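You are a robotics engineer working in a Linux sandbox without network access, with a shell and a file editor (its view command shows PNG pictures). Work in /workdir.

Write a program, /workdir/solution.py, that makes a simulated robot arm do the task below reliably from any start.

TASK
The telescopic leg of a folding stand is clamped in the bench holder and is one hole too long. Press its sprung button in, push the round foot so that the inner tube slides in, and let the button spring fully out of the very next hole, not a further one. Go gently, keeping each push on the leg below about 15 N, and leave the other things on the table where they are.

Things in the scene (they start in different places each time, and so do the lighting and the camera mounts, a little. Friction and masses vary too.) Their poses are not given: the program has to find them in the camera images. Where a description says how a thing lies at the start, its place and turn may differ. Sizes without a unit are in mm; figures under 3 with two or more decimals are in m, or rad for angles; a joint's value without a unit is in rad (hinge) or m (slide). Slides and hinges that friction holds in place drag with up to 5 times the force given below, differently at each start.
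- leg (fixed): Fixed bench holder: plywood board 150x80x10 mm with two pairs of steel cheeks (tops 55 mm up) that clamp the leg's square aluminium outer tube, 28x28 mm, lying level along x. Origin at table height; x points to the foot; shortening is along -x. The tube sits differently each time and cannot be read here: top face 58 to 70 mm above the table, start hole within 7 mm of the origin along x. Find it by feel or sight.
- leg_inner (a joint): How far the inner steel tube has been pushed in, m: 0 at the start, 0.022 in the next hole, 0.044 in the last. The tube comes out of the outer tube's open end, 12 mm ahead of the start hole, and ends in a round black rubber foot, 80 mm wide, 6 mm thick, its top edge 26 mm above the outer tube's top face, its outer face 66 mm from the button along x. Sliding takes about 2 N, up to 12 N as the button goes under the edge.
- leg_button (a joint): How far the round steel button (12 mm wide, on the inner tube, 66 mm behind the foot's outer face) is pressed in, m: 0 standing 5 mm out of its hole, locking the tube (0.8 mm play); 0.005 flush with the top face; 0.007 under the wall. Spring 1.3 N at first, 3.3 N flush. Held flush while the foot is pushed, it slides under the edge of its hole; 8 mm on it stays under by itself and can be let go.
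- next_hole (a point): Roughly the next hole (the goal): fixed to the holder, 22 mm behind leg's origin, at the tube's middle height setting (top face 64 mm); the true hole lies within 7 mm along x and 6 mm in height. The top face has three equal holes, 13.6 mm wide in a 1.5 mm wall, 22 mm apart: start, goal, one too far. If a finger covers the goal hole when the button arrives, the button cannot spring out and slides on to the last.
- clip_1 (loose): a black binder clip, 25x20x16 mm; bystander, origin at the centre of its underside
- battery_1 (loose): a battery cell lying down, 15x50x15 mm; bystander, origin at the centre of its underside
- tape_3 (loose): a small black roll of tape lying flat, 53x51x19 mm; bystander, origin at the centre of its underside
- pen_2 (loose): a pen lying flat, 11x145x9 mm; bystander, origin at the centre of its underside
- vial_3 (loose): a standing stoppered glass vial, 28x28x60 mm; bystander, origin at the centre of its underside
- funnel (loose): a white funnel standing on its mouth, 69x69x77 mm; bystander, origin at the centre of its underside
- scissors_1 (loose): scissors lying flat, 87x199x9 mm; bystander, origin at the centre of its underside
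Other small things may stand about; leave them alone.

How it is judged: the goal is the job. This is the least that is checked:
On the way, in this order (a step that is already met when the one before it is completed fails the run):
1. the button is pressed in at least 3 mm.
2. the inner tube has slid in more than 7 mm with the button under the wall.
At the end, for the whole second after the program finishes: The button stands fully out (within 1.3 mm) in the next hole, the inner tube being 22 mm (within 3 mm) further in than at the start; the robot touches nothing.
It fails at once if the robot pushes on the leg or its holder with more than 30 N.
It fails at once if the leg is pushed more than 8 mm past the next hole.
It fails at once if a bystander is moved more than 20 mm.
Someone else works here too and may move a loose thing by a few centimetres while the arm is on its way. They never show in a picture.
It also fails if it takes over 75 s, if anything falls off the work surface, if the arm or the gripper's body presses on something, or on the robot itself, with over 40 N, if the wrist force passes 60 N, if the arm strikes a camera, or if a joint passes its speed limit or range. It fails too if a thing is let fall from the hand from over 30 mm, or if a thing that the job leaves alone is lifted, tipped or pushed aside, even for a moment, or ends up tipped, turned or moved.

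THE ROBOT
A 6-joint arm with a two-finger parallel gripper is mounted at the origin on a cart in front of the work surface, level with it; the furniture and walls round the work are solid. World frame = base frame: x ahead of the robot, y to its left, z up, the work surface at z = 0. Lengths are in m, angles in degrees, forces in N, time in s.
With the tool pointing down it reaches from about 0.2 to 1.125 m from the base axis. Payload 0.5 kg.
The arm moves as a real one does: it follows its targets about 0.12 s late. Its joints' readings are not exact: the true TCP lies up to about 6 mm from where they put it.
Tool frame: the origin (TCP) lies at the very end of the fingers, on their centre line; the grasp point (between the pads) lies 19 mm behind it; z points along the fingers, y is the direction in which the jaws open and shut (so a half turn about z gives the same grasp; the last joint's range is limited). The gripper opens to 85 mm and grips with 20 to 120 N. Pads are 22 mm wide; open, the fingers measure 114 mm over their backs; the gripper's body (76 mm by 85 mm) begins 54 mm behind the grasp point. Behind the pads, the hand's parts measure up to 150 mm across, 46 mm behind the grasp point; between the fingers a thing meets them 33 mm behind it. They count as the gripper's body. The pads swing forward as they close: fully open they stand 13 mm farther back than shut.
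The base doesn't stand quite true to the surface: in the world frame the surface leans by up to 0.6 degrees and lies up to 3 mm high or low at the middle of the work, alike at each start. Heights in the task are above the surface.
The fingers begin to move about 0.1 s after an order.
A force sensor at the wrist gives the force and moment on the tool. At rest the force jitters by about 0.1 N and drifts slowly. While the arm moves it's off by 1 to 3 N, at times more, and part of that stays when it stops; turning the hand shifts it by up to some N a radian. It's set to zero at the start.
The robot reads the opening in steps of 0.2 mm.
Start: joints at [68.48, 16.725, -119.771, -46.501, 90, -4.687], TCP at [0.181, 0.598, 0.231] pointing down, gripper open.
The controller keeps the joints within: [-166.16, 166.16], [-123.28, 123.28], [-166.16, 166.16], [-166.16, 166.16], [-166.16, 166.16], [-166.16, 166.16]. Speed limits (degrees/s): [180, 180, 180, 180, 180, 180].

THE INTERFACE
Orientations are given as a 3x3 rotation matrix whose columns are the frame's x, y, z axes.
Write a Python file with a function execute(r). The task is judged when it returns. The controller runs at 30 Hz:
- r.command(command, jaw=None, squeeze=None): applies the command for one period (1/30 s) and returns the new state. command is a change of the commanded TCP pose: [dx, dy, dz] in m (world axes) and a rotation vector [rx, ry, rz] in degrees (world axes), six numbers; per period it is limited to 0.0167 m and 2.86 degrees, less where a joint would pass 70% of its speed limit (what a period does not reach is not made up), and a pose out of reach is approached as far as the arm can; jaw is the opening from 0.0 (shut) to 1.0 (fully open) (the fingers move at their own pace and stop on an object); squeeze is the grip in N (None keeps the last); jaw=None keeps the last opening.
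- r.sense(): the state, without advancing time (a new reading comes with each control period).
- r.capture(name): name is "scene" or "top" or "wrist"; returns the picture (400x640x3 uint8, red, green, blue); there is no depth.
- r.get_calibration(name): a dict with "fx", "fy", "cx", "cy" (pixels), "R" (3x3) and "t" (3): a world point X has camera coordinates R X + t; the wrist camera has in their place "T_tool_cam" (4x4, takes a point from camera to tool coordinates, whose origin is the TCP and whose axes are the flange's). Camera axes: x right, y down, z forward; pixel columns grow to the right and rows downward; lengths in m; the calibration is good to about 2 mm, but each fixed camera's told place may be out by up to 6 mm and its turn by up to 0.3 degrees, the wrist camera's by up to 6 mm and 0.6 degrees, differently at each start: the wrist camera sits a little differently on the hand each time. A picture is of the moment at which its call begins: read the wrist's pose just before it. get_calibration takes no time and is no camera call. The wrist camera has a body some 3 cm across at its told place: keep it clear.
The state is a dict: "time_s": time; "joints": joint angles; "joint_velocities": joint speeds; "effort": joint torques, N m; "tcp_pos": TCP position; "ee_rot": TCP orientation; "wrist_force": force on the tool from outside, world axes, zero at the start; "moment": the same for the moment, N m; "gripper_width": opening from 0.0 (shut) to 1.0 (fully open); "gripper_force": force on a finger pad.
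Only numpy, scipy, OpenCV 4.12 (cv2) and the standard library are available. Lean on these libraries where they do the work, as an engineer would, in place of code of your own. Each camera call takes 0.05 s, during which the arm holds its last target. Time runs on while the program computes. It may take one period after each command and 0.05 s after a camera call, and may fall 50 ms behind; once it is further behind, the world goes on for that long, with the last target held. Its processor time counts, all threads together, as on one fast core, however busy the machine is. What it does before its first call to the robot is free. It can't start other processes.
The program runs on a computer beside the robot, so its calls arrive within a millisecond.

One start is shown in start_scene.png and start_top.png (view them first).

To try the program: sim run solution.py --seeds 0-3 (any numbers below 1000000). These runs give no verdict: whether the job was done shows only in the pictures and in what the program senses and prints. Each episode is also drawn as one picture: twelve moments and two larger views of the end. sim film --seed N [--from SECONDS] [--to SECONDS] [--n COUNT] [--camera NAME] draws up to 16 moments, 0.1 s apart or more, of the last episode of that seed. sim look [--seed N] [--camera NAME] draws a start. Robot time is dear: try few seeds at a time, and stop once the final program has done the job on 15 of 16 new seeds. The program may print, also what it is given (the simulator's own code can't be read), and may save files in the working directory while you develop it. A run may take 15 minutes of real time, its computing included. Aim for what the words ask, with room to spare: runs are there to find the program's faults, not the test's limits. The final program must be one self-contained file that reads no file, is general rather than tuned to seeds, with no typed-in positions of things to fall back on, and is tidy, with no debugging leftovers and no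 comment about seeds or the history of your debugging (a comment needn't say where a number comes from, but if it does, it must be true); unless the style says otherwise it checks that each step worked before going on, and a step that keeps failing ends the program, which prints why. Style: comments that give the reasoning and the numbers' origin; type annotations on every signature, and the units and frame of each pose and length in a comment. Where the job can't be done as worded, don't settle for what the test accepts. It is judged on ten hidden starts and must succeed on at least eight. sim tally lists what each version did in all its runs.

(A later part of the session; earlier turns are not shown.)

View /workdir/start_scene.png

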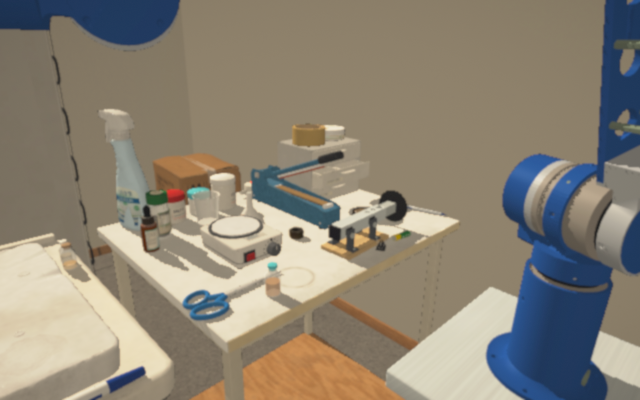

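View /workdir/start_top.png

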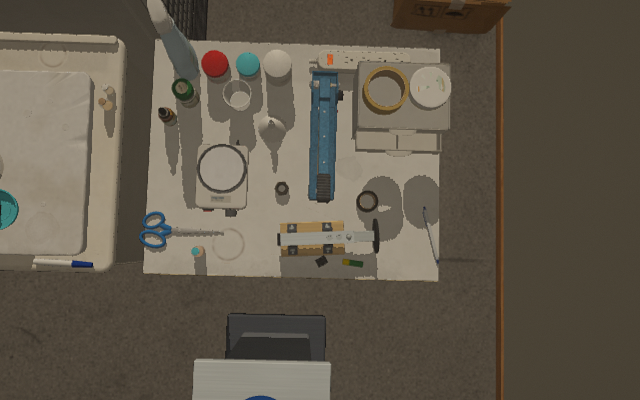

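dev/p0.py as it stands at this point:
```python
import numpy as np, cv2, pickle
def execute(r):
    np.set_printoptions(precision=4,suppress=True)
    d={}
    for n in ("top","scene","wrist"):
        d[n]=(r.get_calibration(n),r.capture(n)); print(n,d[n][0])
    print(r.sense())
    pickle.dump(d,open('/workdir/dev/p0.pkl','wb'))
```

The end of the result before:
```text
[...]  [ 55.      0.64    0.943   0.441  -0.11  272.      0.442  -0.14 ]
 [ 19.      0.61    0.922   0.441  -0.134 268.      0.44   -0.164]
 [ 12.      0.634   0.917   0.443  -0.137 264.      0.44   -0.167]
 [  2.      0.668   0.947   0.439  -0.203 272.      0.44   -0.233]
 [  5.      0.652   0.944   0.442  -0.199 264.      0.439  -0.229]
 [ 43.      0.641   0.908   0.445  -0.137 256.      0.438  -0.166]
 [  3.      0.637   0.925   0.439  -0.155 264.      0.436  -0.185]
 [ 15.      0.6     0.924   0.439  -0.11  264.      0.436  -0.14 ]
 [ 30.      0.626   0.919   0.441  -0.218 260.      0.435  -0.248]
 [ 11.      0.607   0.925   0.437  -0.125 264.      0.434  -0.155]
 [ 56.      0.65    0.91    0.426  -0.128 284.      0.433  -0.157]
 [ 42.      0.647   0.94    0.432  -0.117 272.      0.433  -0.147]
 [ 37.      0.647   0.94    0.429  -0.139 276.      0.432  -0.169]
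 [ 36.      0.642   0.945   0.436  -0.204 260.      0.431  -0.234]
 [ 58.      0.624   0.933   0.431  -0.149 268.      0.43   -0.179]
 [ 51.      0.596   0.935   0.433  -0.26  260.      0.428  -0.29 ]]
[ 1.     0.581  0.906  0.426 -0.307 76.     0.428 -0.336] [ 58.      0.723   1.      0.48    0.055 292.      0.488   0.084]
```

```bash
cd /workdir; python3 -c "
import cv2,numpy as np
I=[cv2.imread(f'pics/look_{i}.png')[100:320,140:480] for i in (22,28,41,53,31,24)]
I=[cv2.resize(i,None,fx=2,fy=2,interpolation=cv2.INTER_CUBIC) for i in I]
cv2.imwrite('m.png',np.vstack([np.hstack(I[k:k+2]) for k in range(0,6,2)]))"
```

View /workdir/m.png

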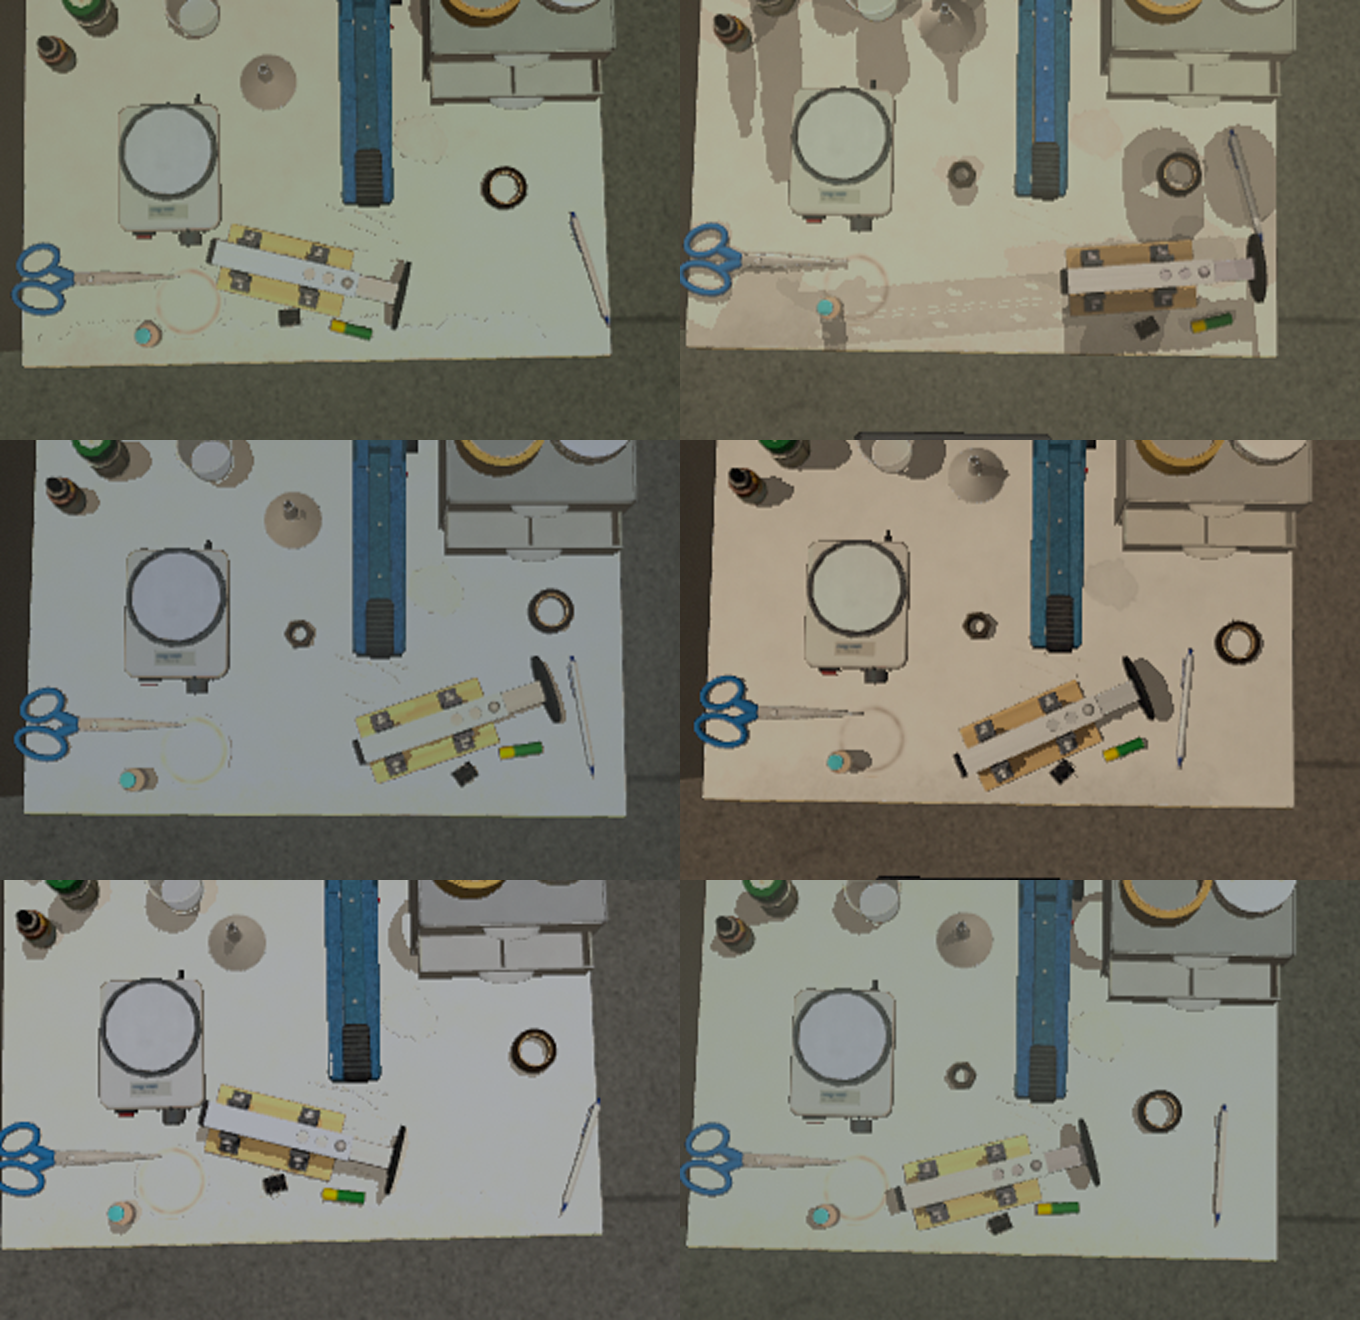

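```bash
cd /workdir; cat > solution.py <<'E'
"""Shorten the telescopic leg by one hole.

The jaws are set so that one fingertip stands over the button when the other pad lies on the
foot's outer face. The hand comes down until the button is flush and slides along the leg until
the button is under the wall. It then rises, so that the next hole stays clear, and pushes on
until the button locks the tube.

Units are m, rad, N and s. Poses are in the world (robot base) frame unless a comment says
otherwise. The "leg frame" has its origin at the start hole on the tube's top face, x towards
the foot and z up.
"""
from __future__ import annotations

from dataclasses import dataclass, replace
from typing import Any

import cv2
import numpy as np
from scipy.ndimage import gaussian_filter1d, map_coordinates
from scipy.optimize import least_squares
from scipy.spatial.transform import Rotation

# The leg, from the task's description (m).
FACE_HEIGHT = 0.064        # top face above the table, middle setting
BUTTON_HEIGHT = 0.005      # button above the top face
FOOT_X = 0.066             # foot's outer face from the button
FOOT_RADIUS = 0.040
FOOT_THICKNESS = 0.006
FOOT_TOP = 0.026           # foot's top edge above the top face
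PITCH = 0.022              # from hole to hole
PLAY = 0.0008              # the locked tube's play either side of a hole's centre

# The robot, from the task's description.
PERIOD = 1 / 30            # s
JAW_RANGE = 0.085          # m
PAD_WIDTH = 0.022          # m
WRIST_LIMIT = np.radians(163.0)  # last joint: 166.16 degrees less a margin

# The hand's setting (m). The fingertip is some 8 mm thick, so this opening puts its middle on
# the button. The tips stand 13 mm behind the TCP when open and, swinging on an arc, about half
# of that at this opening.
OPENING = FOOT_X - 0.004
TIP_SETBACK = 0.006

UP = np.array([0.0, 0.0, 1.0])


class StepFailed(Exception):
    """A step did not work; the message says why."""


def rot_z(yaw: float) -> np.ndarray:
    """Rotation matrix for a turn of yaw (rad) about the vertical."""
    return Rotation.from_euler("z", yaw).as_matrix()


def wrap(angle: float) -> float:
    """The same angle (rad) within -pi..pi."""
    return (angle + np.pi) % (2 * np.pi) - np.pi


@dataclass(frozen=True)
class Leg:
    """Pose of the leg frame."""

    origin: np.ndarray  # world, m
    yaw: float          # heading of its x axis in the world, rad

    @property
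    def axis(self) -> np.ndarray:
        """World unit vector from the button towards the foot."""
        return rot_z(self.yaw)[:, 0]

    @property
    def near_side(self) -> np.ndarray:
        """Level world unit vector across the leg, on the side of the robot's base."""
        across = rot_z(self.yaw)[:, 1]
        return -np.sign(across @ self.origin) * across

    def to_world(self, points: np.ndarray) -> np.ndarray:
        """Leg-frame points (..., 3; m) in the world."""
        return self.origin + points @ rot_z(self.yaw).T


# ---------------------------------------------------------------------------------- vision

@dataclass(frozen=True)
class View:
    """A picture and the camera that took it."""

    image: np.ndarray       # RGB
    calibration: dict[str, Any]
    rot: np.ndarray         # camera axes in the world
    pos: np.ndarray         # camera centre, world, m

    def project(self, points: np.ndarray) -> np.ndarray:
        """Pixels (column, row) of world points (..., 3; m)."""
        c = self.calibration
        p = (points - self.pos) @ self.rot
        return p[..., :2] / p[..., 2:] * [c["fx"], c["fy"]] + [c["cx"], c["cy"]]

    def corrected(self, mount: np.ndarray) -> View:
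        """This view with its camera shifted by mount[:3] (m) and turned by the rotation
        vector mount[3:] (rad), both in the camera's own axes."""
        return replace(self, pos=self.pos + self.rot @ mount[:3],
                       rot=self.rot @ Rotation.from_rotvec(mount[3:]).as_matrix())

    def plan(self, frame: Leg, xs: np.ndarray, ys: np.ndarray) -> np.ndarray:
        """The picture resampled on the plane z = 0 of frame: columns at xs, rows at ys (m)."""
        x, y = np.meshgrid(xs, ys)
        pixels = self.project(frame.to_world(np.dstack([x, y, np.zeros_like(x)])))
        return cv2.remap(self.image, pixels.astype(np.float32), None, cv2.INTER_LINEAR,
                         borderMode=cv2.BORDER_REPLICATE).astype(np.float32)


def find_holder(top: View) -> tuple[Leg, float]:
    """Match the plywood board and its four dark cheeks in the top view.

    Returns a frame at the board's centre, x along it one way or the other, and the score (0..1).
    """
    step, half = 0.003, 30  # m per cell; the template's half size in cells
    # All the table that the arm reaches, on a plane between the board and the cheeks' tops.
    xs, ys = np.arange(0.2, 1.1, step), np.arange(-0.6, 0.6, step)
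    height = 0.03
    rgb = top.plan(Leg(height * UP, 0.0), xs, ys)
    # The brightest part is the pale table: dividing by it takes out the light's colour.
    grey = rgb.mean(axis=2)
    rgb /= rgb[grey > np.percentile(grey, 80)].mean(axis=0)
    grey = rgb.mean(axis=2)
    yellow = (rgb[..., :2].min(axis=2) - rgb[..., 2]) / (grey + 0.1) / 0.3
    dark = (0.6 - grey) / 0.4
    features = cv2.GaussianBlur(np.dstack([yellow, dark]).clip(0, 1), (0, 0), 1.0)

    gx, gy = np.meshgrid(*[np.arange(-half, half + 1) * step] * 2)
    best, best_score = Leg(np.zeros(3), 0.0), -1.0
    for yaw in np.radians(np.arange(0, 180, 4)):
        x = np.abs(np.cos(yaw) * gx + np.sin(yaw) * gy)
        y = np.abs(np.cos(yaw) * gy - np.sin(yaw) * gx)
        # The board is 150 x 80 mm and the 28 mm tube hides its middle. The cheeks' size and
        # their spacing of 82 mm are measured in top pictures.
        cheeks = (np.abs(x - 0.041) < 0.011) & (y > 0.014) & (y < 0.034)
        board = (x < 0.075) & (y > 0.014) & (y < 0.040) & ~cheeks
        template = cv2.GaussianBlur(np.dstack([board, cheeks]).astype(np.float32), (0, 0), 1.0)
        scores = cv2.matchTemplate(features, template, cv2.TM_CCOEFF_NORMED)
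        _, score, _, (col, row) = cv2.minMaxLoc(scores)
        if score > best_score:
            best, best_score = Leg(np.array([xs[col + half], ys[row + half], height]), yaw), score
    return best, best_score


def find_leg(top: View) -> Leg:
    """The leg's pose, to about 1 cm, from the top view."""
    holder, score = find_holder(top)
    if score < 0.35:
        raise StepFailed(f"the holder is not in the top picture (best match {score:.2f})")

    # The holder looks alike from both ends. The foot's end has a black bar across it, some
    # 140 mm from the board's centre, darker than its surroundings along its whole length.
    xs, ys = np.arange(0.110, 0.175, 0.001), np.arange(-0.030, 0.030, 0.001)
    flank, bands = 12, 6  # cells from the bar's middle to its surroundings; pieces of the bar
    ends = []
    for yaw in (holder.yaw, holder.yaw + np.pi):
        frame = Leg(np.r_[holder.origin[:2], FACE_HEIGHT], yaw)
        light = np.log(top.plan(frame, xs, ys[:60]).mean(axis=2) + 10)
        light = gaussian_filter1d(light.reshape(bands, -1, len(xs)).mean(axis=1), 1.5)
        surroundings = np.minimum(light[:, :-2 * flank], light[:, 2 * flank:])
        contrast = np.percentile(surroundings - light[:, flank:-flank], 20, axis=0)
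        button_x = xs[flank + contrast.argmax()] + FOOT_THICKNESS / 2 - FOOT_X
        ends.append((contrast.max(), Leg(frame.origin + button_x * frame.axis, yaw)))
    contrast, leg = max(ends, key=lambda end: end[0])
    if contrast < 0.15:
        raise StepFailed(f"the foot is not in the top picture (contrast {contrast:.2f})")
    return leg


def foot_outline(view: View, leg: Leg) -> tuple[np.ndarray, np.ndarray, np.ndarray]:
    """The foot's expected outline: leg-frame points (m), their pixels and outward normals."""
    angle = np.linspace(0, 2 * np.pi, 120, endpoint=False)
    rims = np.vstack([
        np.column_stack([np.full_like(angle, x), FOOT_RADIUS * np.cos(angle),
                         FOOT_TOP - FOOT_RADIUS + FOOT_RADIUS * np.sin(angle)])
        for x in (FOOT_X - FOOT_THICKNESS, FOOT_X)])
    pixels = view.project(leg.to_world(rims))
    hull = cv2.convexHull(pixels.astype(np.float32), returnPoints=False).ravel()
    pixels = pixels[hull]
    tangents = np.roll(pixels, -1, axis=0) - np.roll(pixels, 1, axis=0)
    normals = tangents[:, ::-1] * [1, -1] / np.linalg.norm(tangents, axis=1, keepdims=True)
    return rims[hull], pixels, normals


def foot_shift(light: np.ndarray, outline: np.ndarray) -> np.ndarray:
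    """Shift (pixels) that lays the outline best on a dark shape in the log-brightness picture."""
    reach, border = 45, 6  # pixels: 45 is some 30 mm at the foot, well over the top view's error
    corner = np.floor(outline.min(axis=0)) - border
    size = (np.ceil(outline.max(axis=0)) + border - corner).astype(int)
    inside = np.zeros(size[::-1], np.float32)
    cv2.fillConvexPoly(inside, np.round(outline - corner).astype(np.int32), 1.0)
    ring = cv2.dilate(inside, np.ones((2 * border - 1,) * 2)) - inside
    window = cv2.getRectSubPix(light, tuple(size + 2 * reach), tuple(corner + (size - 1) / 2))
    scores = cv2.matchTemplate(window, ring / ring.sum() - inside / inside.sum(), cv2.TM_CCORR)
    return np.array(cv2.minMaxLoc(scores)[3]) - reach


def find_edges(light: np.ndarray, pixels: np.ndarray, normals: np.ndarray,
               reach: float) -> tuple[np.ndarray, np.ndarray]:
    """The strongest dark-to-light step within reach (pixels) along each normal.

    Returns the steps' pixels and which of them are clear enough to use.
    """
    spacing = 0.25
    offsets = np.arange(-reach, reach + spacing, spacing)
    lines = pixels[:, None] + offsets[:, None] * normals[:, None]
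    profiles = map_coordinates(light, [lines[..., 1], lines[..., 0]], order=1, mode="nearest")
    slope = gaussian_filter1d(profiles, 0.8 / spacing, order=1, mode="nearest") / spacing
    return lines[np.arange(len(pixels)), slope.argmax(axis=1)], slope.max(axis=1) > 0.06


def fit_leg(views: list[View], guess: Leg) -> Leg:
    """Refine the leg's pose by fitting the foot's outline in wrist views.

    The camera's mounting error is fitted too: views with the hand turned differently tell it
    from the leg's position, so the result holds for the fingers and not just for the camera.
    """
    # In log brightness the black foot's edge is stronger than that of any shadow.
    lights = [np.log(view.image.mean(axis=2) + 20).astype(np.float32) for view in views]
    mount_spread = np.array([0.003] * 3 + [np.radians(0.3)] * 3)  # half the stated worst case

    def pose(x: np.ndarray) -> Leg:
        return Leg(guess.origin + x[:3], guess.yaw + x[3])

    def residuals(x: np.ndarray, matches: list[tuple[np.ndarray, ...]]) -> np.ndarray:
        misses = [((view.corrected(x[4:]).project(pose(x).to_world(points)) - edges) * normals)
                  .sum(axis=1) for view, (points, edges, normals) in zip(views, matches)]
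        return np.concatenate([*misses, x[4:] / mount_spread])

    x = np.zeros(10)  # the leg's shift (m) and turn (rad), then the mount's error
    for stage, reach in enumerate((7.0, 4.0, 2.5)):
        matches, expected = [], 0
        for view, light in zip(views, lights):
            points, pixels, normals = foot_outline(view.corrected(x[4:]), pose(x))
            if stage == 0:
                pixels = pixels + foot_shift(light, pixels)
            edges, clear = find_edges(light, pixels, normals, reach)
            matches.append((points[clear], edges[clear], normals[clear]))
            expected += len(points)
        fit = least_squares(residuals, x, args=(matches,), loss="soft_l1", f_scale=0.5,
                            x_scale=0.003, max_nfev=30)
        x = fit.x
    agreement = np.sum(np.abs(fit.fun[:-6]) < 1.0) / expected
    print(f"foot fit: agreement {agreement:.2f}, x {np.round(x * 1000, 1)}")
    if agreement < 0.6:
        raise StepFailed(f"only {agreement:.0%} of the foot's outline fits the wrist pictures")
    return pose(x)


# ---------------------------------------------------------------------------------- motion

class Arm:
    """The robot with its tool pointing down, and the target it was last given."""

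    def __init__(self, robot: Any) -> None:
        self.robot = robot
        self.state = robot.sense()
        self.target = self.state["tcp_pos"].copy()  # world, m
        # Heading (rad) of the tool's x axis, the camera's side. It is not wrapped, so that it
        # stays equal to the first joint's angle less the last's and a turn goes the legal way.
        joints = np.radians(self.state["joints"])
        self.heading = joints[0] - joints[5]
        self.force_zero = np.zeros(3)

    @property
    def pos(self) -> np.ndarray:
        """Measured TCP position, world, m."""
        return self.state["tcp_pos"]

    @property
    def force(self) -> np.ndarray:
        """Force on the tool since the last tare, world axes, N."""
        return self.state["wrist_force"] - self.force_zero

    def step(self, shift: np.ndarray, turn: float = 0.0) -> None:
        """Move the target by shift (world, m) and turn (rad, about the vertical) in one period."""
        self.state = self.robot.command(np.r_[shift, 0.0, 0.0, np.degrees(turn)])
        self.target = self.target + shift
        self.heading += turn

    def hold(self, seconds: float) -> np.ndarray:
        """Keep the target; returns the mean force (world axes, N) of the last 0.15 s."""
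        forces = []
        for _ in range(round(seconds / PERIOD)):
            self.step(np.zeros(3))
            forces.append(self.force)
        return np.mean(forces[-5:], axis=0)

    def tare(self) -> None:
        """Come to rest and zero the force: each move and turn leaves an offset in the sensor."""
        self.force_zero = self.force_zero + self.hold(0.5)

    def set_opening(self, opening: float) -> None:
        """Order the jaws to an opening (m), with a firm grip so that a push does not part them."""
        self.state = self.robot.command(np.zeros(6), jaw=opening / JAW_RANGE, squeeze=80.0)

    def move(self, goal: np.ndarray, heading: float | None = None, speed: float = 0.1) -> None:
        """Move smoothly through free space to goal (world, m) and heading (rad) at up to speed
        (m/s). A force well over the moving sensor's error means a collision and stops it."""
        shift = goal - self.target
        turn = 0.0 if heading is None else heading - self.heading
        # A smoothstep peaks at 1.5 times its mean rate. 70 degrees/s is under the 86 allowed.
        seconds = max(1.5 * np.linalg.norm(shift) / speed, 1.5 * abs(turn) / np.radians(70), 0.4)
        u = np.linspace(0, 1, int(seconds / PERIOD) + 2)
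        start_force = self.force
        for share in np.diff(u * u * (3 - 2 * u)):
            self.step(share * shift, share * turn)
            if np.linalg.norm(self.force) > max(12.0, np.linalg.norm(start_force) + 4.0):
                raise StepFailed("the hand met something on its way")

    def feel(self, direction: np.ndarray, distance: float, force: float, speed: float) -> bool:
        """Creep along direction (world unit vector) at speed (m/s) until force (N) resists it,
        which returns True, or the TCP has gone distance (m), which returns False."""
        start = self.pos
        while -self.force @ direction < force:
            if (self.pos - start) @ direction >= distance:
                return False
            if np.linalg.norm(self.force) > 20.0:
                raise StepFailed("an unexpected force acts on the hand")
            self.step(direction * speed * PERIOD)
        return True

    def look(self) -> View:
        """Come to rest and take a wrist picture."""
        self.hold(0.4)
        state = self.robot.sense()
        image = self.robot.capture("wrist")
        calibration = self.robot.get_calibration("wrist")
        mount = np.asarray(calibration["T_tool_cam"])
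        return View(image, calibration, state["ee_rot"] @ mount[:3, :3],
                    state["tcp_pos"] + state["ee_rot"] @ mount[:3, 3])


def look_from_top(robot: Any) -> View:
    """Take a picture with the fixed top camera."""
    calibration = robot.get_calibration("top")
    rot = np.asarray(calibration["R"]).T
    return View(robot.capture("top"), calibration, rot, -rot @ np.asarray(calibration["t"]))


def working_heading(leg: Leg, tcp: np.ndarray) -> float:
    """Heading (rad) for work at tcp (world, m): jaws along the leg, camera on the robot's side,
    since tall things stand close behind the leg. It gives way to the last joint's limit."""
    # The wrist stands 50 mm to the side of the arm's plane (from the start's joints and TCP).
    first_joint = np.arctan2(tcp[1], tcp[0]) - np.arcsin(0.050 / np.hypot(tcp[0], tcp[1]))
    last_joint = (first_joint - np.arctan2(leg.near_side[1], leg.near_side[0])) % (2 * np.pi)
    if last_joint > WRIST_LIMIT + np.radians(20):
        last_joint = wrap(last_joint)
    return first_joint - np.clip(last_joint, -WRIST_LIMIT, WRIST_LIMIT)


# ---------------------------------------------------------------------------------- the job

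def survey(arm: Arm, leg: Leg) -> Leg:
    """Go to the leg and refine its pose with the wrist camera."""
    # The hand is 150 mm across, so it turns 70 mm to the robot's side of the leg, with the
    # fingertips well above the foot.
    turning = leg.origin + 0.04 * leg.axis + 0.07 * leg.near_side + 0.08 * UP
    heading = working_heading(leg, turning)
    quarter = np.copysign(np.pi / 2, arm.heading - heading)
    # It travels at 0.26 m, over the tallest things near the leg (about 0.2 m).
    arm.move(np.r_[turning[:2], 0.26], heading + quarter, speed=0.35)
    arm.move(turning, speed=0.2)
    views = [arm.look()]
    for share in (0.5, 0.0):
        arm.move(turning, heading + share * quarter)
        views.append(arm.look())
    return fit_leg(views, leg)


def execute(r: Any) -> None:
    arm = Arm(r)
    leg = find_leg(look_from_top(r))
    print(leg)
    leg = survey(arm, leg)
    print(leg)
    ax = leg.axis
    mid = leg.origin + (FOOT_X - OPENING / 2) * ax
    heading = working_heading(leg, mid)
    skew = wrap(heading - np.arctan2(leg.near_side[1], leg.near_side[0]))
    print("skew", np.degrees(skew))
    arm.set_opening(OPENING)
    hover = mid + 0.009 * ax + (0.014 - TIP_SETBACK) * UP
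    arm.move(hover + 0.035 * UP, heading)
    arm.look()
    arm.move(hover, speed=0.05)
    arm.tare()
    print(arm.feel(-ax, 0.018, 3.0, 0.005), arm.state["time_s"])
    foot = arm.pos @ ax
    print("foot vs sight", foot - mid @ ax, arm.hold(0.4), arm.pos @ ax - foot)
    arm.move(arm.target + (foot + 0.002 - arm.target @ ax) * ax)
    arm.tare()
    print(arm.feel(-UP, 0.024, 6.0, 0.004), arm.state["time_s"])
    print("face vs sight", arm.pos[2] + TIP_SETBACK - leg.origin[2], arm.hold(0.5))
    arm.look()
    print(arm.feel(-ax, 0.011, 16.0, 0.004), arm.state["time_s"])
    arm.hold(0.3)
    arm.move(arm.target + (arm.pos @ ax + 0.001 - arm.target @ ax) * ax + 0.002 * UP)
    arm.move(arm.target + 0.009 * UP, speed=0.03)
    arm.tare()
    arm.look()
    print(arm.feel(-ax, arm.pos @ ax - foot + 0.025, 11.0, 0.004), foot - arm.pos @ ax)
    arm.hold(0.3)
    arm.move(arm.target + 0.012 * ax, speed=0.03)
    arm.move(arm.target + 0.03 * UP, speed=0.05)
    arm.look()
E
cat > dev/wrap.py <<'E'

# ---- dev logging
import pickle as _pk
_execute = execute
class _Rec:
    def __init__(s, r): s.r=r; s.log=[]; s.pics=[]; s.cmd=r.sense()['tcp_pos'].copy()
    def command(s, c, **k):
        st=s.r.command(c, **k); s.cmd=s.cmd+np.asarray(c)[:3]; s.log.append((s.cmd,st)); return st
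    def sense(s): return s.r.sense()
    def get_calibration(s,n): return s.r.get_calibration(n)
    def capture(s,n):
        st=s.r.sense(); im=s.r.capture(n); s.pics.append((n,im,s.r.get_calibration(n),st)); return im
def execute(r):
    rec=_Rec(r)
    try: _execute(rec)
    finally:
        key=int(abs(rec.pics[0][2]['t'][0])*1e6)
        print('log',key)
        _pk.dump((rec.log,rec.pics),open(f'/workdir/dev/log_{key}.pkl','wb'))
E
cat > dev/t3.py <<'E'
import sys,pickle,time,glob; sys.path.insert(0,'.')
src=open('solution.py').read().replace('    contrast, leg = max(ends','    print("%.2f"%score,["%.2f"%e[0] for e in ends],end=" ")\n    contrast, leg = max(ends')
exec(src)
c=pickle.load(open('dev/p0.pkl','rb'))['top'][0]
out=[]
for i in list(range(1,7))+list(range(9,59)):
    im=cv2.imread(f'pics/look_{i}.png')[...,::-1].copy()
    v=View(im,c,c['R'].T,-c['R'].T@c['t']); t=time.process_time(); l=find_leg(v); print(i,l.origin.round(3),round(np.degrees(l.yaw)),round(time.process_time()-t,2))
    p=v.plan(l,np.arange(-.17,.09,.0013),np.arange(.05,-.05,-.0013)).astype('uint8'); cv2.drawMarker(p,(131,38),(255,0,0),markerSize=6); out.append(p[...,::-1])
cv2.imwrite('m.png',np.vstack([np.hstack(out[k:k+7]) for k in range(0,56,7)]))
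E
python3 dev/t3.py
```

View /workdir/m.png

```text
0.81 ['0.00', '1.36'] 1 [ 0.461 -0.118  0.064] 272 3.19
0.80 ['-0.00', '1.71'] 2 [ 0.464 -0.179  0.064] 272 2.84
0.80 ['-0.01', '1.35'] 3 [ 0.456 -0.138  0.064] 264 2.35
0.82 ['0.00', '1.59'] 4 [ 0.461 -0.075  0.064] 272 2.23
0.79 ['-0.00', '2.00'] 5 [ 0.434 -0.174  0.064] 268 2.31
0.72 ['-0.00', '1.92'] 6 [ 0.459 -0.168  0.064] 264 2.37
0.78 ['-0.00', '0.83'] 9 [ 0.472 -0.126  0.064] 288 2.17
0.78 ['0.01', '1.82'] 10 [ 0.46  -0.049  0.064] 276 2.34
0.80 ['-0.01', '1.73'] 11 [ 0.442 -0.097  0.064] 264 3.21
0.78 ['-0.00', '1.66'] 12 [ 0.459 -0.136  0.064] 264 2.61
0.74 ['0.00', '0.68'] 13 [ 0.476 -0.104  0.064] 272 2.25
0.78 ['-0.00', '1.48'] 14 [ 0.438 -0.159  0.064] 264 2.14
0.80 ['0.00', '1.72'] 15 [ 0.447 -0.087  0.064] 264 2.19
0.79 ['0.00', '0.92'] 16 [ 0.47  -0.087  0.064] 268 2.27
0.80 ['-0.00', '1.60'] 17 [ 0.44  -0.132  0.064] 284 2.36
0.79 ['-0.00', '0.78'] 18 [ 0.464 -0.129  0.064] 272 2.27
0.81 ['-0.00', '1.77'] 19 [ 0.455 -0.118  0.064] 268 2.34
0.84 ['0.00', '0.84'] 20 [ 0.478 -0.111  0.064] 280 2.13
0.79 ['0.00', '1.78'] 21 [ 0.463 -0.154  0.064] 272 2.16
0.80 ['-0.00', '0.83'] 22 [ 0.449 -0.079  0.064] 256 2.27
0.82 ['-0.00', '0.55'] 23 [ 0.466 -0.191  0.064] 280 2.16
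0.77 ['-0.00', '0.70'] 24 [ 0.446 -0.089  0.064] 284 2.86
0.70 ['-0.00', '1.76'] 25 [ 0.455 -0.133  0.064] 268 2.19
0.76 ['-0.03', '1.44'] 26 [ 0.471 -0.09   0.064] 256 2.3
0.83 ['0.00', '0.69'] 27 [ 0.492 -0.2    0.064] 284 2.35
0.73 ['-0.00', '0.90'] 28 [ 0.463 -0.276  0.064] 276 2.25
0.74 ['-0.00', '1.01'] 29 [ 0.455 -0.168  0.064] 268 2.43
0.77 ['0.00', '1.95'] 30 [ 0.463 -0.187  0.064] 260 2.58
0.81 ['-0.03', '1.56'] 31 [ 0.465 -0.075  0.064] 256 2.25
0.79 ['0.01', '1.71'] 32 [ 0.431 -0.094  0.064] 272 2.21
0.82 ['-0.00', '1.20'] 33 [ 0.474 -0.179  0.064] 280 2.25
0.77 ['-0.00', '1.96'] 34 [ 0.472 -0.147  0.064] 284 2.26
0.79 ['0.00', '1.93'] 35 [ 0.449 -0.139  0.064] 272 2.22
0.77 ['0.00', '1.76'] 36 [ 0.424 -0.197  0.064] 260 2.21
0.73 ['-0.00', '0.67'] 37 [ 0.451 -0.118  0.064] 276 2.18
0.74 ['-0.00', '0.50'] 38 [ 0.443 -0.132  0.064] 284 2.22
0.78 ['-0.00', '0.98'] 39 [ 0.438 -0.194  0.064] 280 2.18
0.78 ['-0.00', '1.93'] 40 [ 0.461 -0.226  0.064] 280 2.3
0.83 ['-0.00', '1.04'] 41 [ 0.465 -0.247  0.064] 288 2.21
0.78 ['-0.01', '1.69'] 42 [ 0.455 -0.112  0.064] 272 2.28
0.77 ['-0.00', '0.87'] 43 [ 0.447 -0.132  0.064] 256 2.42
0.77 ['-0.00', '1.08'] 44 [ 0.439 -0.169  0.064] 260 2.35
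0.80 ['-0.00', '0.69'] 45 [ 0.454 -0.152  0.064] 276 2.57
0.79 ['-0.00', '1.90'] 46 [ 0.455 -0.207  0.064] 272 2.18
0.77 ['-0.01', '1.71'] 47 [ 0.442 -0.169  0.064] 288 2.14
0.75 ['0.00', '1.42'] 48 [ 0.458 -0.119  0.064] 268 2.43
0.75 ['-0.00', '1.68'] 49 [ 0.472 -0.148  0.064] 260 2.25
0.79 ['-0.00', '1.95'] 50 [ 0.464 -0.23   0.064] 268 2.18
0.77 ['-0.00', '1.93'] 51 [ 0.432 -0.247  0.064] 260 3.1
0.80 ['0.02', '0.81'] 52 [ 0.452 -0.103  0.064] 272 2.49
0.78 ['-0.00', '1.23'] 53 [ 0.461 -0.15   0.064] 292 2.27
0.78 ['-0.00', '1.94'] 54 [ 0.467 -0.174  0.064] 268 2.2
0.82 ['0.02', '1.56'] 55 [ 0.446 -0.081  0.064] 272 2.27
0.72 ['-0.03', '1.47'] 56 [ 0.439 -0.128  0.064] 284 2.33
0.78 ['-0.00', '0.76'] 57 [ 0.455 -0.172  0.064] 284 2.24
0.79 ['-0.00', '2.01'] 58 [ 0.443 -0.118  0.064] 268 2.27
```

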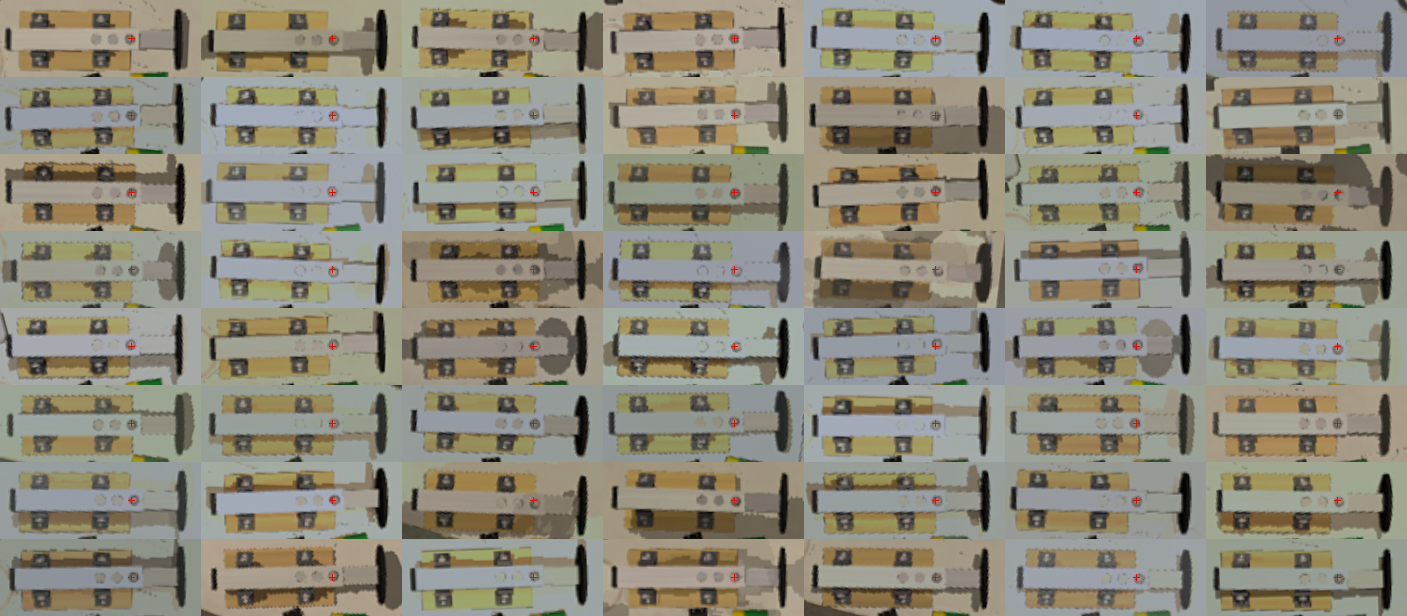

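```bash
cd /workdir; cat solution.py dev/wrap.py > dev/run.py; sim run dev/run.py --seeds 0; python3 -c "import matplotlib; print(matplotlib.__version__)"
```

```text
seed 0: stopped at 19.35 s: the program stopped with an error, or used up its computing time (19.35 s, 0.58 s of it while the program computed)
  peaks (forces smoothed over 0.04 s; joint_speed as a share of its limit): {'wrist_N': 22.17, 'joint_speed': 0.38}
  printed:
    Traceback (most recent call last):
      File "/workdir/dev/run.py", line 427, in execute
        try: _execute(rec)
             ~~~~~~~~^^^^^
      File "/workdir/dev/run.py", line 405, in execute
        arm.move(arm.target + 0.009 * UP, speed=0.03)
        ~~~~~~~~^^^^^^^^^^^^^^^^^^^^^^^^^^^^^^^^^^^^^
      File "/workdir/dev/run.py", line 315, in move
        raise StepFailed("the hand met something on its way")
    program.StepFailed: the hand met something on its way
    Leg(origin=array([ 0.46075706, -0.11795188,  0.064     ]), yaw=np.float64(4.747295565424576))
    foot fit: agreement 0.92, x [ -1.7  -2.6 -18.4  10.5  -4.5  -5.4  -0.6  15.5  13.1   1.6]
    Leg(origin=array([ 0.45903853, -0.12052179,  0.04559791]), yaw=np.float64(4.757780223109984))
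    skew 0.0
    True 12.3333
    foot vs sight 0.006196108048644455 [-0.55177617 -5.21101505  0.19944606] -0.0002586225633643413
    True 14.2333
    face vs sight 0.01423618989108319 [-5.35710318  2.38587629 10.23962464]
    True 18.45
    log 84544
seed 0 drawn, picture: /workdir/pics/film_4_0.png
1 run
Traceback (most recent call last):
  File "<string>", line 1, in <module>
    import matplotlib; print(matplotlib.__version__)
    ^^^^^^^^^^^^^^^^^
ModuleNotFoundError: No module named 'matplotlib'
```

```bash
cd /workdir; cat > dev/show.py <<'E'
import sys,pickle,numpy as np,cv2
log,pics=pickle.load(open(f'dev/log_{sys.argv[1]}.pkl','rb'))
I=[p[1][...,::-1] for p in pics[1:]]
while len(I)%2: I.append(0*I[0])
cv2.imwrite('m.png',np.vstack([np.hstack(I[k:k+2]) for k in range(0,len(I),2)]))
t0=float(sys.argv[2]); k=int(sys.argv[3])
R=log[-1][1]['ee_rot']; B=np.column_stack([-R[:,1],-R[:,0],[0,0,1]])
np.set_printoptions(precision=2,suppress=True,linewidth=170,floatmode='fixed')
L=[l for l in log if l[1]['time_s']>t0]; p0=L[0][1]['tcp_pos']*[1,1,0]
for c,s in L[::k]:
    print('%.2f'%s['time_s'],'cmd',(c-p0)@B*1e3,'pos',(s['tcp_pos']-p0)@B*1e3,'F',s['wrist_force']@B,'M',s['moment']@B,'w %.1f g %.1f'%(s['gripper_width']*85,s['gripper_force']))
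E
python3 dev/show.py 84544 10.5 3
```

View /workdir/m.png

```text
10.53 cmd [ 0.63 -2.04 75.96] pos [ 0.76 -0.04 82.81] F [ 1.07 -0.94  0.44] M [-0.05 -0.03 -0.01] w 62.0 g 0.0
10.63 cmd [ 0.59 -2.04 71.10] pos [ 1.13  0.72 78.55] F [ 1.74 -0.60  0.23] M [-0.04 -0.03 -0.01] w 62.0 g 0.0
10.73 cmd [ 0.54 -2.04 66.23] pos [ 1.20  0.94 73.73] F [ 1.47 -0.66  0.29] M [-0.04 -0.04 -0.01] w 62.0 g 0.0
10.83 cmd [ 0.50 -2.03 61.72] pos [ 0.58 -0.11 68.38] F [ 1.30 -1.46 -0.30] M [-0.04 -0.03 -0.01] w 62.0 g 0.0
10.93 cmd [ 0.47 -2.03 57.89] pos [ 0.13 -0.88 63.52] F [ 1.47 -0.97 -0.36] M [-0.05 -0.03 -0.01] w 62.0 g 0.0
11.03 cmd [ 0.44 -2.03 55.10] pos [-0.13 -1.30 59.49] F [ 1.38 -0.93  0.10] M [-0.04 -0.02 -0.01] w 62.0 g 0.0
11.13 cmd [ 0.43 -2.03 53.70] pos [-0.29 -1.53 56.55] F [ 1.23 -1.35 -0.04] M [-0.05 -0.03 -0.00] w 62.0 g 0.0
11.23 cmd [ 0.43 -2.03 53.60] pos [-0.37 -1.66 55.00] F [ 0.62 -1.27 -0.15] M [-0.05 -0.03 -0.01] w 62.0 g 0.0
11.33 cmd [ 0.43 -2.03 53.60] pos [-0.36 -1.64 54.73] F [ 0.95 -1.39 -0.10] M [-0.05 -0.03 -0.01] w 62.0 g 0.0
11.43 cmd [ 0.43 -2.03 53.60] pos [-0.35 -1.61 54.77] F [ 0.80 -1.25 -0.05] M [-0.05 -0.03 -0.01] w 62.0 g 0.0
11.53 cmd [ 0.43 -2.03 53.60] pos [-0.35 -1.63 54.76] F [ 0.98 -1.37  0.07] M [-0.04 -0.02 -0.00] w 62.0 g 0.0
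11.63 cmd [ 0.43 -2.03 53.60] pos [-0.37 -1.65 54.76] F [ 0.98 -1.36  0.09] M [-0.05 -0.03 -0.00] w 62.0 g 0.0
11.73 cmd [ 0.09 -2.03 53.60] pos [-0.37 -1.66 54.75] F [ 0.95 -1.13 -0.05] M [-0.04 -0.03 -0.01] w 62.0 g 0.0
11.83 cmd [-0.41 -2.03 53.60] pos [-0.45 -1.80 54.70] F [ 1.00 -1.32 -0.12] M [-0.04 -0.03 -0.01] w 62.0 g 0.0
11.93 cmd [-0.91 -2.03 53.60] pos [-0.73 -1.78 54.74] F [ 1.83 -1.02 -0.14] M [-0.07 -0.17 -0.00] w 62.0 g 0.3
12.03 cmd [-1.41 -2.03 53.60] pos [-0.93 -1.77 54.76] F [ 3.19 -1.50 -0.45] M [-0.11 -0.43  0.01] w 62.0 g 1.0
12.13 cmd [-1.91 -2.03 53.60] pos [-1.33 -1.77 54.74] F [ 3.27 -1.51 -0.31] M [-0.12 -0.46  0.02] w 62.0 g 1.1
12.23 cmd [-2.41 -2.03 53.60] pos [-1.92 -1.76 54.71] F [ 3.12 -1.47  0.17] M [-0.10 -0.45  0.01] w 62.0 g 1.1
12.33 cmd [-2.91 -2.03 53.60] pos [-2.37 -1.72 54.71] F [ 4.51 -1.74  0.32] M [-0.17 -0.73  0.03] w 62.0 g 1.8
12.43 cmd [-2.91 -2.03 53.60] pos [-2.57 -1.71 54.72] F [ 5.79 -2.27  0.21] M [-0.22 -0.96  0.05] w 62.0 g 2.4
12.53 cmd [-2.91 -2.03 53.60] pos [-2.62 -1.71 54.72] F [ 6.03 -2.11  0.23] M [-0.22 -1.00  0.04] w 62.0 g 2.6
12.63 cmd [-2.91 -2.03 53.60] pos [-2.63 -1.71 54.72] F [ 6.09 -2.16  0.32] M [-0.22 -1.01  0.04] w 62.0 g 2.6
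12.73 cmd [-2.91 -2.03 53.60] pos [-2.62 -1.71 54.72] F [ 6.11 -2.21  0.15] M [-0.23 -1.00  0.04] w 62.0 g 2.6
12.83 cmd [-2.56 -2.03 53.60] pos [-2.62 -1.71 54.72] F [ 6.15 -2.10  0.24] M [-0.22 -1.00  0.05] w 62.0 g 2.6
12.93 cmd [-1.79 -2.03 53.60] pos [-2.63 -1.71 54.72] F [ 6.06 -2.20  0.17] M [-0.22 -1.01  0.04] w 62.0 g 2.6
13.03 cmd [-0.95 -2.03 53.60] pos [-2.62 -1.71 54.72] F [ 6.11 -2.11  0.21] M [-0.23 -1.01  0.05] w 62.0 g 2.6
13.13 cmd [-0.42 -2.03 53.60] pos [-2.62 -1.71 54.72] F [ 6.13 -2.11  0.33] M [-0.21 -1.01  0.04] w 62.0 g 2.6
13.23 cmd [-0.38 -2.03 53.60] pos [-2.62 -1.70 54.73] F [ 6.06 -1.80  0.05] M [-0.17 -1.00  0.04] w 62.0 g 2.5
13.33 cmd [-0.38 -2.03 53.60] pos [-2.62 -1.69 54.73] F [ 6.09 -1.83  0.01] M [-0.16 -1.00  0.03] w 62.0 g 2.5
13.43 cmd [-0.38 -2.03 53.60] pos [-2.62 -1.69 54.73] F [ 6.04 -1.89  0.14] M [-0.16 -0.99  0.03] w 62.0 g 2.5
13.53 cmd [-0.38 -2.03 53.60] pos [-2.62 -1.69 54.73] F [ 6.07 -1.74  0.02] M [-0.15 -1.00  0.03] w 62.0 g 2.5
13.63 cmd [-0.38 -2.03 53.60] pos [-2.63 -1.69 54.73] F [ 6.07 -1.79  0.13] M [-0.15 -1.00  0.03] w 62.0 g 2.5
13.73 cmd [-0.38 -2.03 53.33] pos [-2.62 -1.69 54.73] F [ 6.06 -1.72  0.17] M [-0.15 -1.01  0.03] w 62.0 g 2.5
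13.83 cmd [-0.38 -2.03 52.93] pos [-2.62 -1.69 54.73] F [ 6.10 -1.91  0.06] M [-0.16 -1.00  0.03] w 62.0 g 2.5
13.93 cmd [-0.39 -2.03 52.53] pos [-2.62 -1.69 54.73] F [ 5.99 -1.75  0.18] M [-0.16 -1.00  0.02] w 62.0 g 2.5
14.03 cmd [-0.39 -2.03 52.13] pos [-2.57 -1.58 54.55] F [ 5.57 -2.93  2.02] M [-0.36 -0.87  0.06] w 62.0 g 2.6
14.13 cmd [-0.39 -2.03 51.73] pos [-2.57 -1.56 54.19] F [ 5.39 -3.05  1.63] M [-0.40 -0.82  0.07] w 62.0 g 2.4
14.23 cmd [-0.40 -2.03 51.33] pos [-2.57 -1.49 53.83] F [ 4.60 -4.75  6.70] M [-0.72 -0.49  0.12] w 62.0 g 4.9
14.33 cmd [-0.40 -2.03 51.33] pos [-2.55 -1.42 53.79] F [ 3.56 -6.94 10.60] M [-1.15 -0.16  0.20] w 62.0 g 6.8
14.43 cmd [-0.40 -2.03 51.33] pos [-2.55 -1.41 53.80] F [ 3.67 -7.01 10.18] M [-1.18 -0.16  0.20] w 62.0 g 6.7
14.53 cmd [-0.40 -2.03 51.33] pos [-2.55 -1.41 53.80] F [ 3.51 -6.94 10.36] M [-1.17 -0.16  0.20] w 62.0 g 6.7
14.63 cmd [-0.40 -2.03 51.33] pos [-2.55 -1.41 53.80] F [ 3.62 -7.11 10.25] M [-1.18 -0.16  0.19] w 62.0 g 6.7
14.73 cmd [-0.40 -2.03 51.33] pos [-2.55 -1.41 53.80] F [ 3.52 -7.00 10.30] M [-1.17 -0.16  0.20] w 62.0 g 6.7
14.83 cmd [-0.40 -2.03 51.33] pos [-2.55 -1.41 53.80] F [ 3.53 -7.19 10.24] M [-1.17 -0.16  0.20] w 62.0 g 6.7
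14.93 cmd [-0.40 -2.03 51.33] pos [-2.55 -1.41 53.80] F [ 3.53 -7.07 10.23] M [-1.18 -0.16  0.20] w 62.0 g 6.7
15.03 cmd [-0.40 -2.03 51.33] pos [-2.55 -1.41 53.80] F [ 3.58 -7.05 10.28] M [-1.18 -0.16  0.20] w 62.0 g 6.7
15.13 cmd [-0.40 -2.03 51.33] pos [-2.55 -1.41 53.80] F [ 3.48 -7.04 10.30] M [-1.18 -0.16  0.20] w 62.0 g 6.7
15.28 cmd [-0.80 -2.03 51.33] pos [-2.55 -1.41 53.80] F [ 3.49 -7.02 10.26] M [-1.18 -0.16  0.20] w 62.0 g 6.7
15.38 cmd [-1.20 -2.03 51.33] pos [-2.55 -1.41 53.80] F [ 3.54 -7.16 10.20] M [-1.18 -0.16  0.20] w 62.0 g 6.7
15.48 cmd [-1.60 -2.03 51.33] pos [-2.55 -1.41 53.80] F [ 3.47 -7.18 10.29] M [-1.18 -0.16  0.20] w 62.0 g 6.7
15.58 cmd [-2.00 -2.03 51.33] pos [-2.55 -1.44 53.84] F [ 4.14 -5.61  7.71] M [-0.90 -0.34  0.15] w 62.0 g 5.5
15.68 cmd [-2.40 -2.03 51.33] pos [-2.56 -1.45 53.85] F [ 4.23 -5.04  7.09] M [-0.83 -0.40  0.14] w 62.0 g 5.2
15.78 cmd [-2.80 -2.03 51.33] pos [-2.56 -1.48 53.86] F [ 4.47 -4.84  6.61] M [-0.80 -0.47  0.14] w 62.0 g 5.0
15.88 cmd [-3.20 -2.03 51.33] pos [-2.56 -1.51 53.87] F [ 4.85 -4.62  5.97] M [-0.74 -0.55  0.13] w 62.0 g 4.7
15.98 cmd [-3.60 -2.03 51.33] pos [-2.57 -1.54 53.89] F [ 5.04 -4.41  5.49] M [-0.69 -0.62  0.13] w 62.0 g 4.5
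16.08 cmd [-4.00 -2.03 51.33] pos [-2.57 -1.57 53.90] F [ 5.55 -4.14  4.93] M [-0.64 -0.70  0.12] w 62.0 g 4.2
16.18 cmd [-4.40 -2.02 51.33] pos [-2.59 -1.60 53.91] F [ 6.21 -4.23  4.52] M [-0.61 -0.84  0.12] w 62.0 g 4.0
16.28 cmd [-4.80 -2.02 51.33] pos [-2.64 -1.59 53.94] F [ 7.65 -4.62  3.99] M [-0.71 -1.15  0.13] w 62.0 g 3.9
16.38 cmd [-5.20 -2.02 51.33] pos [-2.74 -1.56 53.97] F [ 8.43 -4.67  3.64] M [-0.68 -1.30  0.14] w 62.0 g 4.1
16.48 cmd [-5.60 -2.02 51.33] pos [-2.82 -1.55 53.99] F [ 8.90 -4.33  3.31] M [-0.66 -1.40  0.13] w 62.0 g 4.2
16.58 cmd [-6.00 -2.02 51.33] pos [-2.92 -1.55 54.02] F [ 9.45 -4.47  3.19] M [-0.67 -1.52  0.14] w 62.0 g 4.5
16.68 cmd [-6.40 -2.02 51.33] pos [-3.01 -1.55 54.04] F [ 9.99 -4.69  3.00] M [-0.69 -1.64  0.14] w 62.0 g 4.8
16.78 cmd [-6.80 -2.02 51.33] pos [-3.10 -1.56 54.07] F [10.71 -4.69  2.97] M [-0.70 -1.76  0.15] w 62.0 g 5.1
16.88 cmd [-7.20 -2.02 51.33] pos [-3.19 -1.57 54.09] F [11.43 -4.51  2.86] M [-0.72 -1.90  0.15] w 62.0 g 5.4
16.98 cmd [-7.60 -2.02 51.33] pos [-3.27 -1.58 54.11] F [12.05 -4.62  2.82] M [-0.73 -2.01  0.16] w 62.0 g 5.7
17.08 cmd [-8.00 -2.02 51.33] pos [-3.35 -1.59 54.13] F [12.81 -4.76  2.82] M [-0.75 -2.14  0.16] w 62.0 g 6.0
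17.18 cmd [-8.40 -2.02 51.33] pos [-3.43 -1.60 54.16] F [13.38 -5.02  2.52] M [-0.76 -2.28  0.16] w 62.0 g 6.3
17.28 cmd [-8.80 -2.02 51.33] pos [-3.51 -1.61 54.18] F [13.99 -5.02  2.42] M [-0.78 -2.41  0.17] w 62.0 g 6.6
17.38 cmd [-9.20 -2.02 51.33] pos [-3.58 -1.61 54.21] F [14.88 -5.02  2.19] M [-0.79 -2.53  0.17] w 62.0 g 6.9
17.48 cmd [-9.60 -2.02 51.33] pos [-3.66 -1.63 54.24] F [15.47 -5.13  1.90] M [-0.81 -2.66  0.18] w 62.0 g 7.2
17.58 cmd [-10.00  -2.02  51.33] pos [-3.73 -1.63 54.26] F [16.19 -5.30  1.89] M [-0.82 -2.79  0.18] w 62.0 g 7.5
17.68 cmd [-10.40  -2.02  51.33] pos [-3.80 -1.65 54.29] F [16.79 -5.62  1.78] M [-0.84 -2.93  0.18] w 62.0 g 7.8
17.78 cmd [-10.80  -2.02  51.33] pos [-3.87 -1.65 54.32] F [17.58 -5.55  1.67] M [-0.86 -3.05  0.19] w 62.0 g 8.1
17.88 cmd [-11.20  -2.02  51.33] pos [-3.94 -1.66 54.34] F [18.11 -5.60  1.54] M [-0.86 -3.19  0.19] w 62.0 g 8.4
17.98 cmd [-11.60  -2.02  51.33] pos [-4.01 -1.66 54.37] F [18.76 -5.83  1.46] M [-0.89 -3.32  0.20] w 62.0 g 8.7
18.08 cmd [-12.00  -2.02  51.33] pos [-4.07 -1.67 54.40] F [19.51 -5.63  1.34] M [-0.90 -3.45  0.20] w 62.0 g 9.1
18.18 cmd [-12.40  -2.02  51.33] pos [-4.14 -1.68 54.42] F [20.37 -5.83  1.23] M [-0.92 -3.58  0.21] w 62.0 g 9.4
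18.28 cmd [-12.80  -2.02  51.33] pos [-4.19 -1.68 54.45] F [20.95 -5.78  1.18] M [-0.94 -3.71  0.21] w 62.0 g 9.7
18.38 cmd [-13.20  -2.02  51.33] pos [-4.26 -1.69 54.48] F [21.51 -5.87  1.31] M [-0.96 -3.84  0.22] w 62.0 g 10.0
18.48 cmd [-13.46  -2.02  51.33] pos [-4.32 -1.69 54.51] F [22.47 -6.19  1.05] M [-0.99 -3.98  0.22] w 62.0 g 10.3
18.58 cmd [-13.46  -2.02  51.33] pos [-4.35 -1.70 54.53] F [22.67 -6.20  1.22] M [-0.99 -4.03  0.23] w 62.0 g 10.4
18.68 cmd [-13.46  -2.02  51.33] pos [-4.36 -1.70 54.53] F [22.56 -6.23  1.19] M [-0.99 -4.02  0.23] w 62.0 g 10.4
18.78 cmd [-13.29  -2.02  51.36] pos [-4.36 -1.70 54.53] F [22.50 -6.18  1.17] M [-0.98 -4.01  0.23] w 62.0 g 10.4
18.88 cmd [-11.19  -2.02  51.78] pos [-4.36 -1.70 54.53] F [22.57 -6.10  1.21] M [-0.99 -4.01  0.23] w 62.0 g 10.4
18.98 cmd [-7.84 -2.02 52.45] pos [-4.36 -1.67 54.54] F [22.55 -5.78  0.89] M [-0.92 -4.01  0.20] w 62.0 g 10.3
19.08 cmd [-4.74 -2.03 53.06] pos [-4.03 -1.86 54.44] F [16.69 -1.23  1.91] M [-0.04 -2.89  0.04] w 62.0 g 8.3
19.18 cmd [-3.37 -2.03 53.33] pos [-3.92 -1.79 54.18] F [12.46 -1.71  6.09] M [-0.11 -1.96  0.04] w 62.0 g 9.5
19.28 cmd [-3.36 -2.03 54.39] pos [-3.91 -1.74 54.04] F [10.75 -1.92  8.64] M [-0.17 -1.58  0.03] w 62.0 g 11.0
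```

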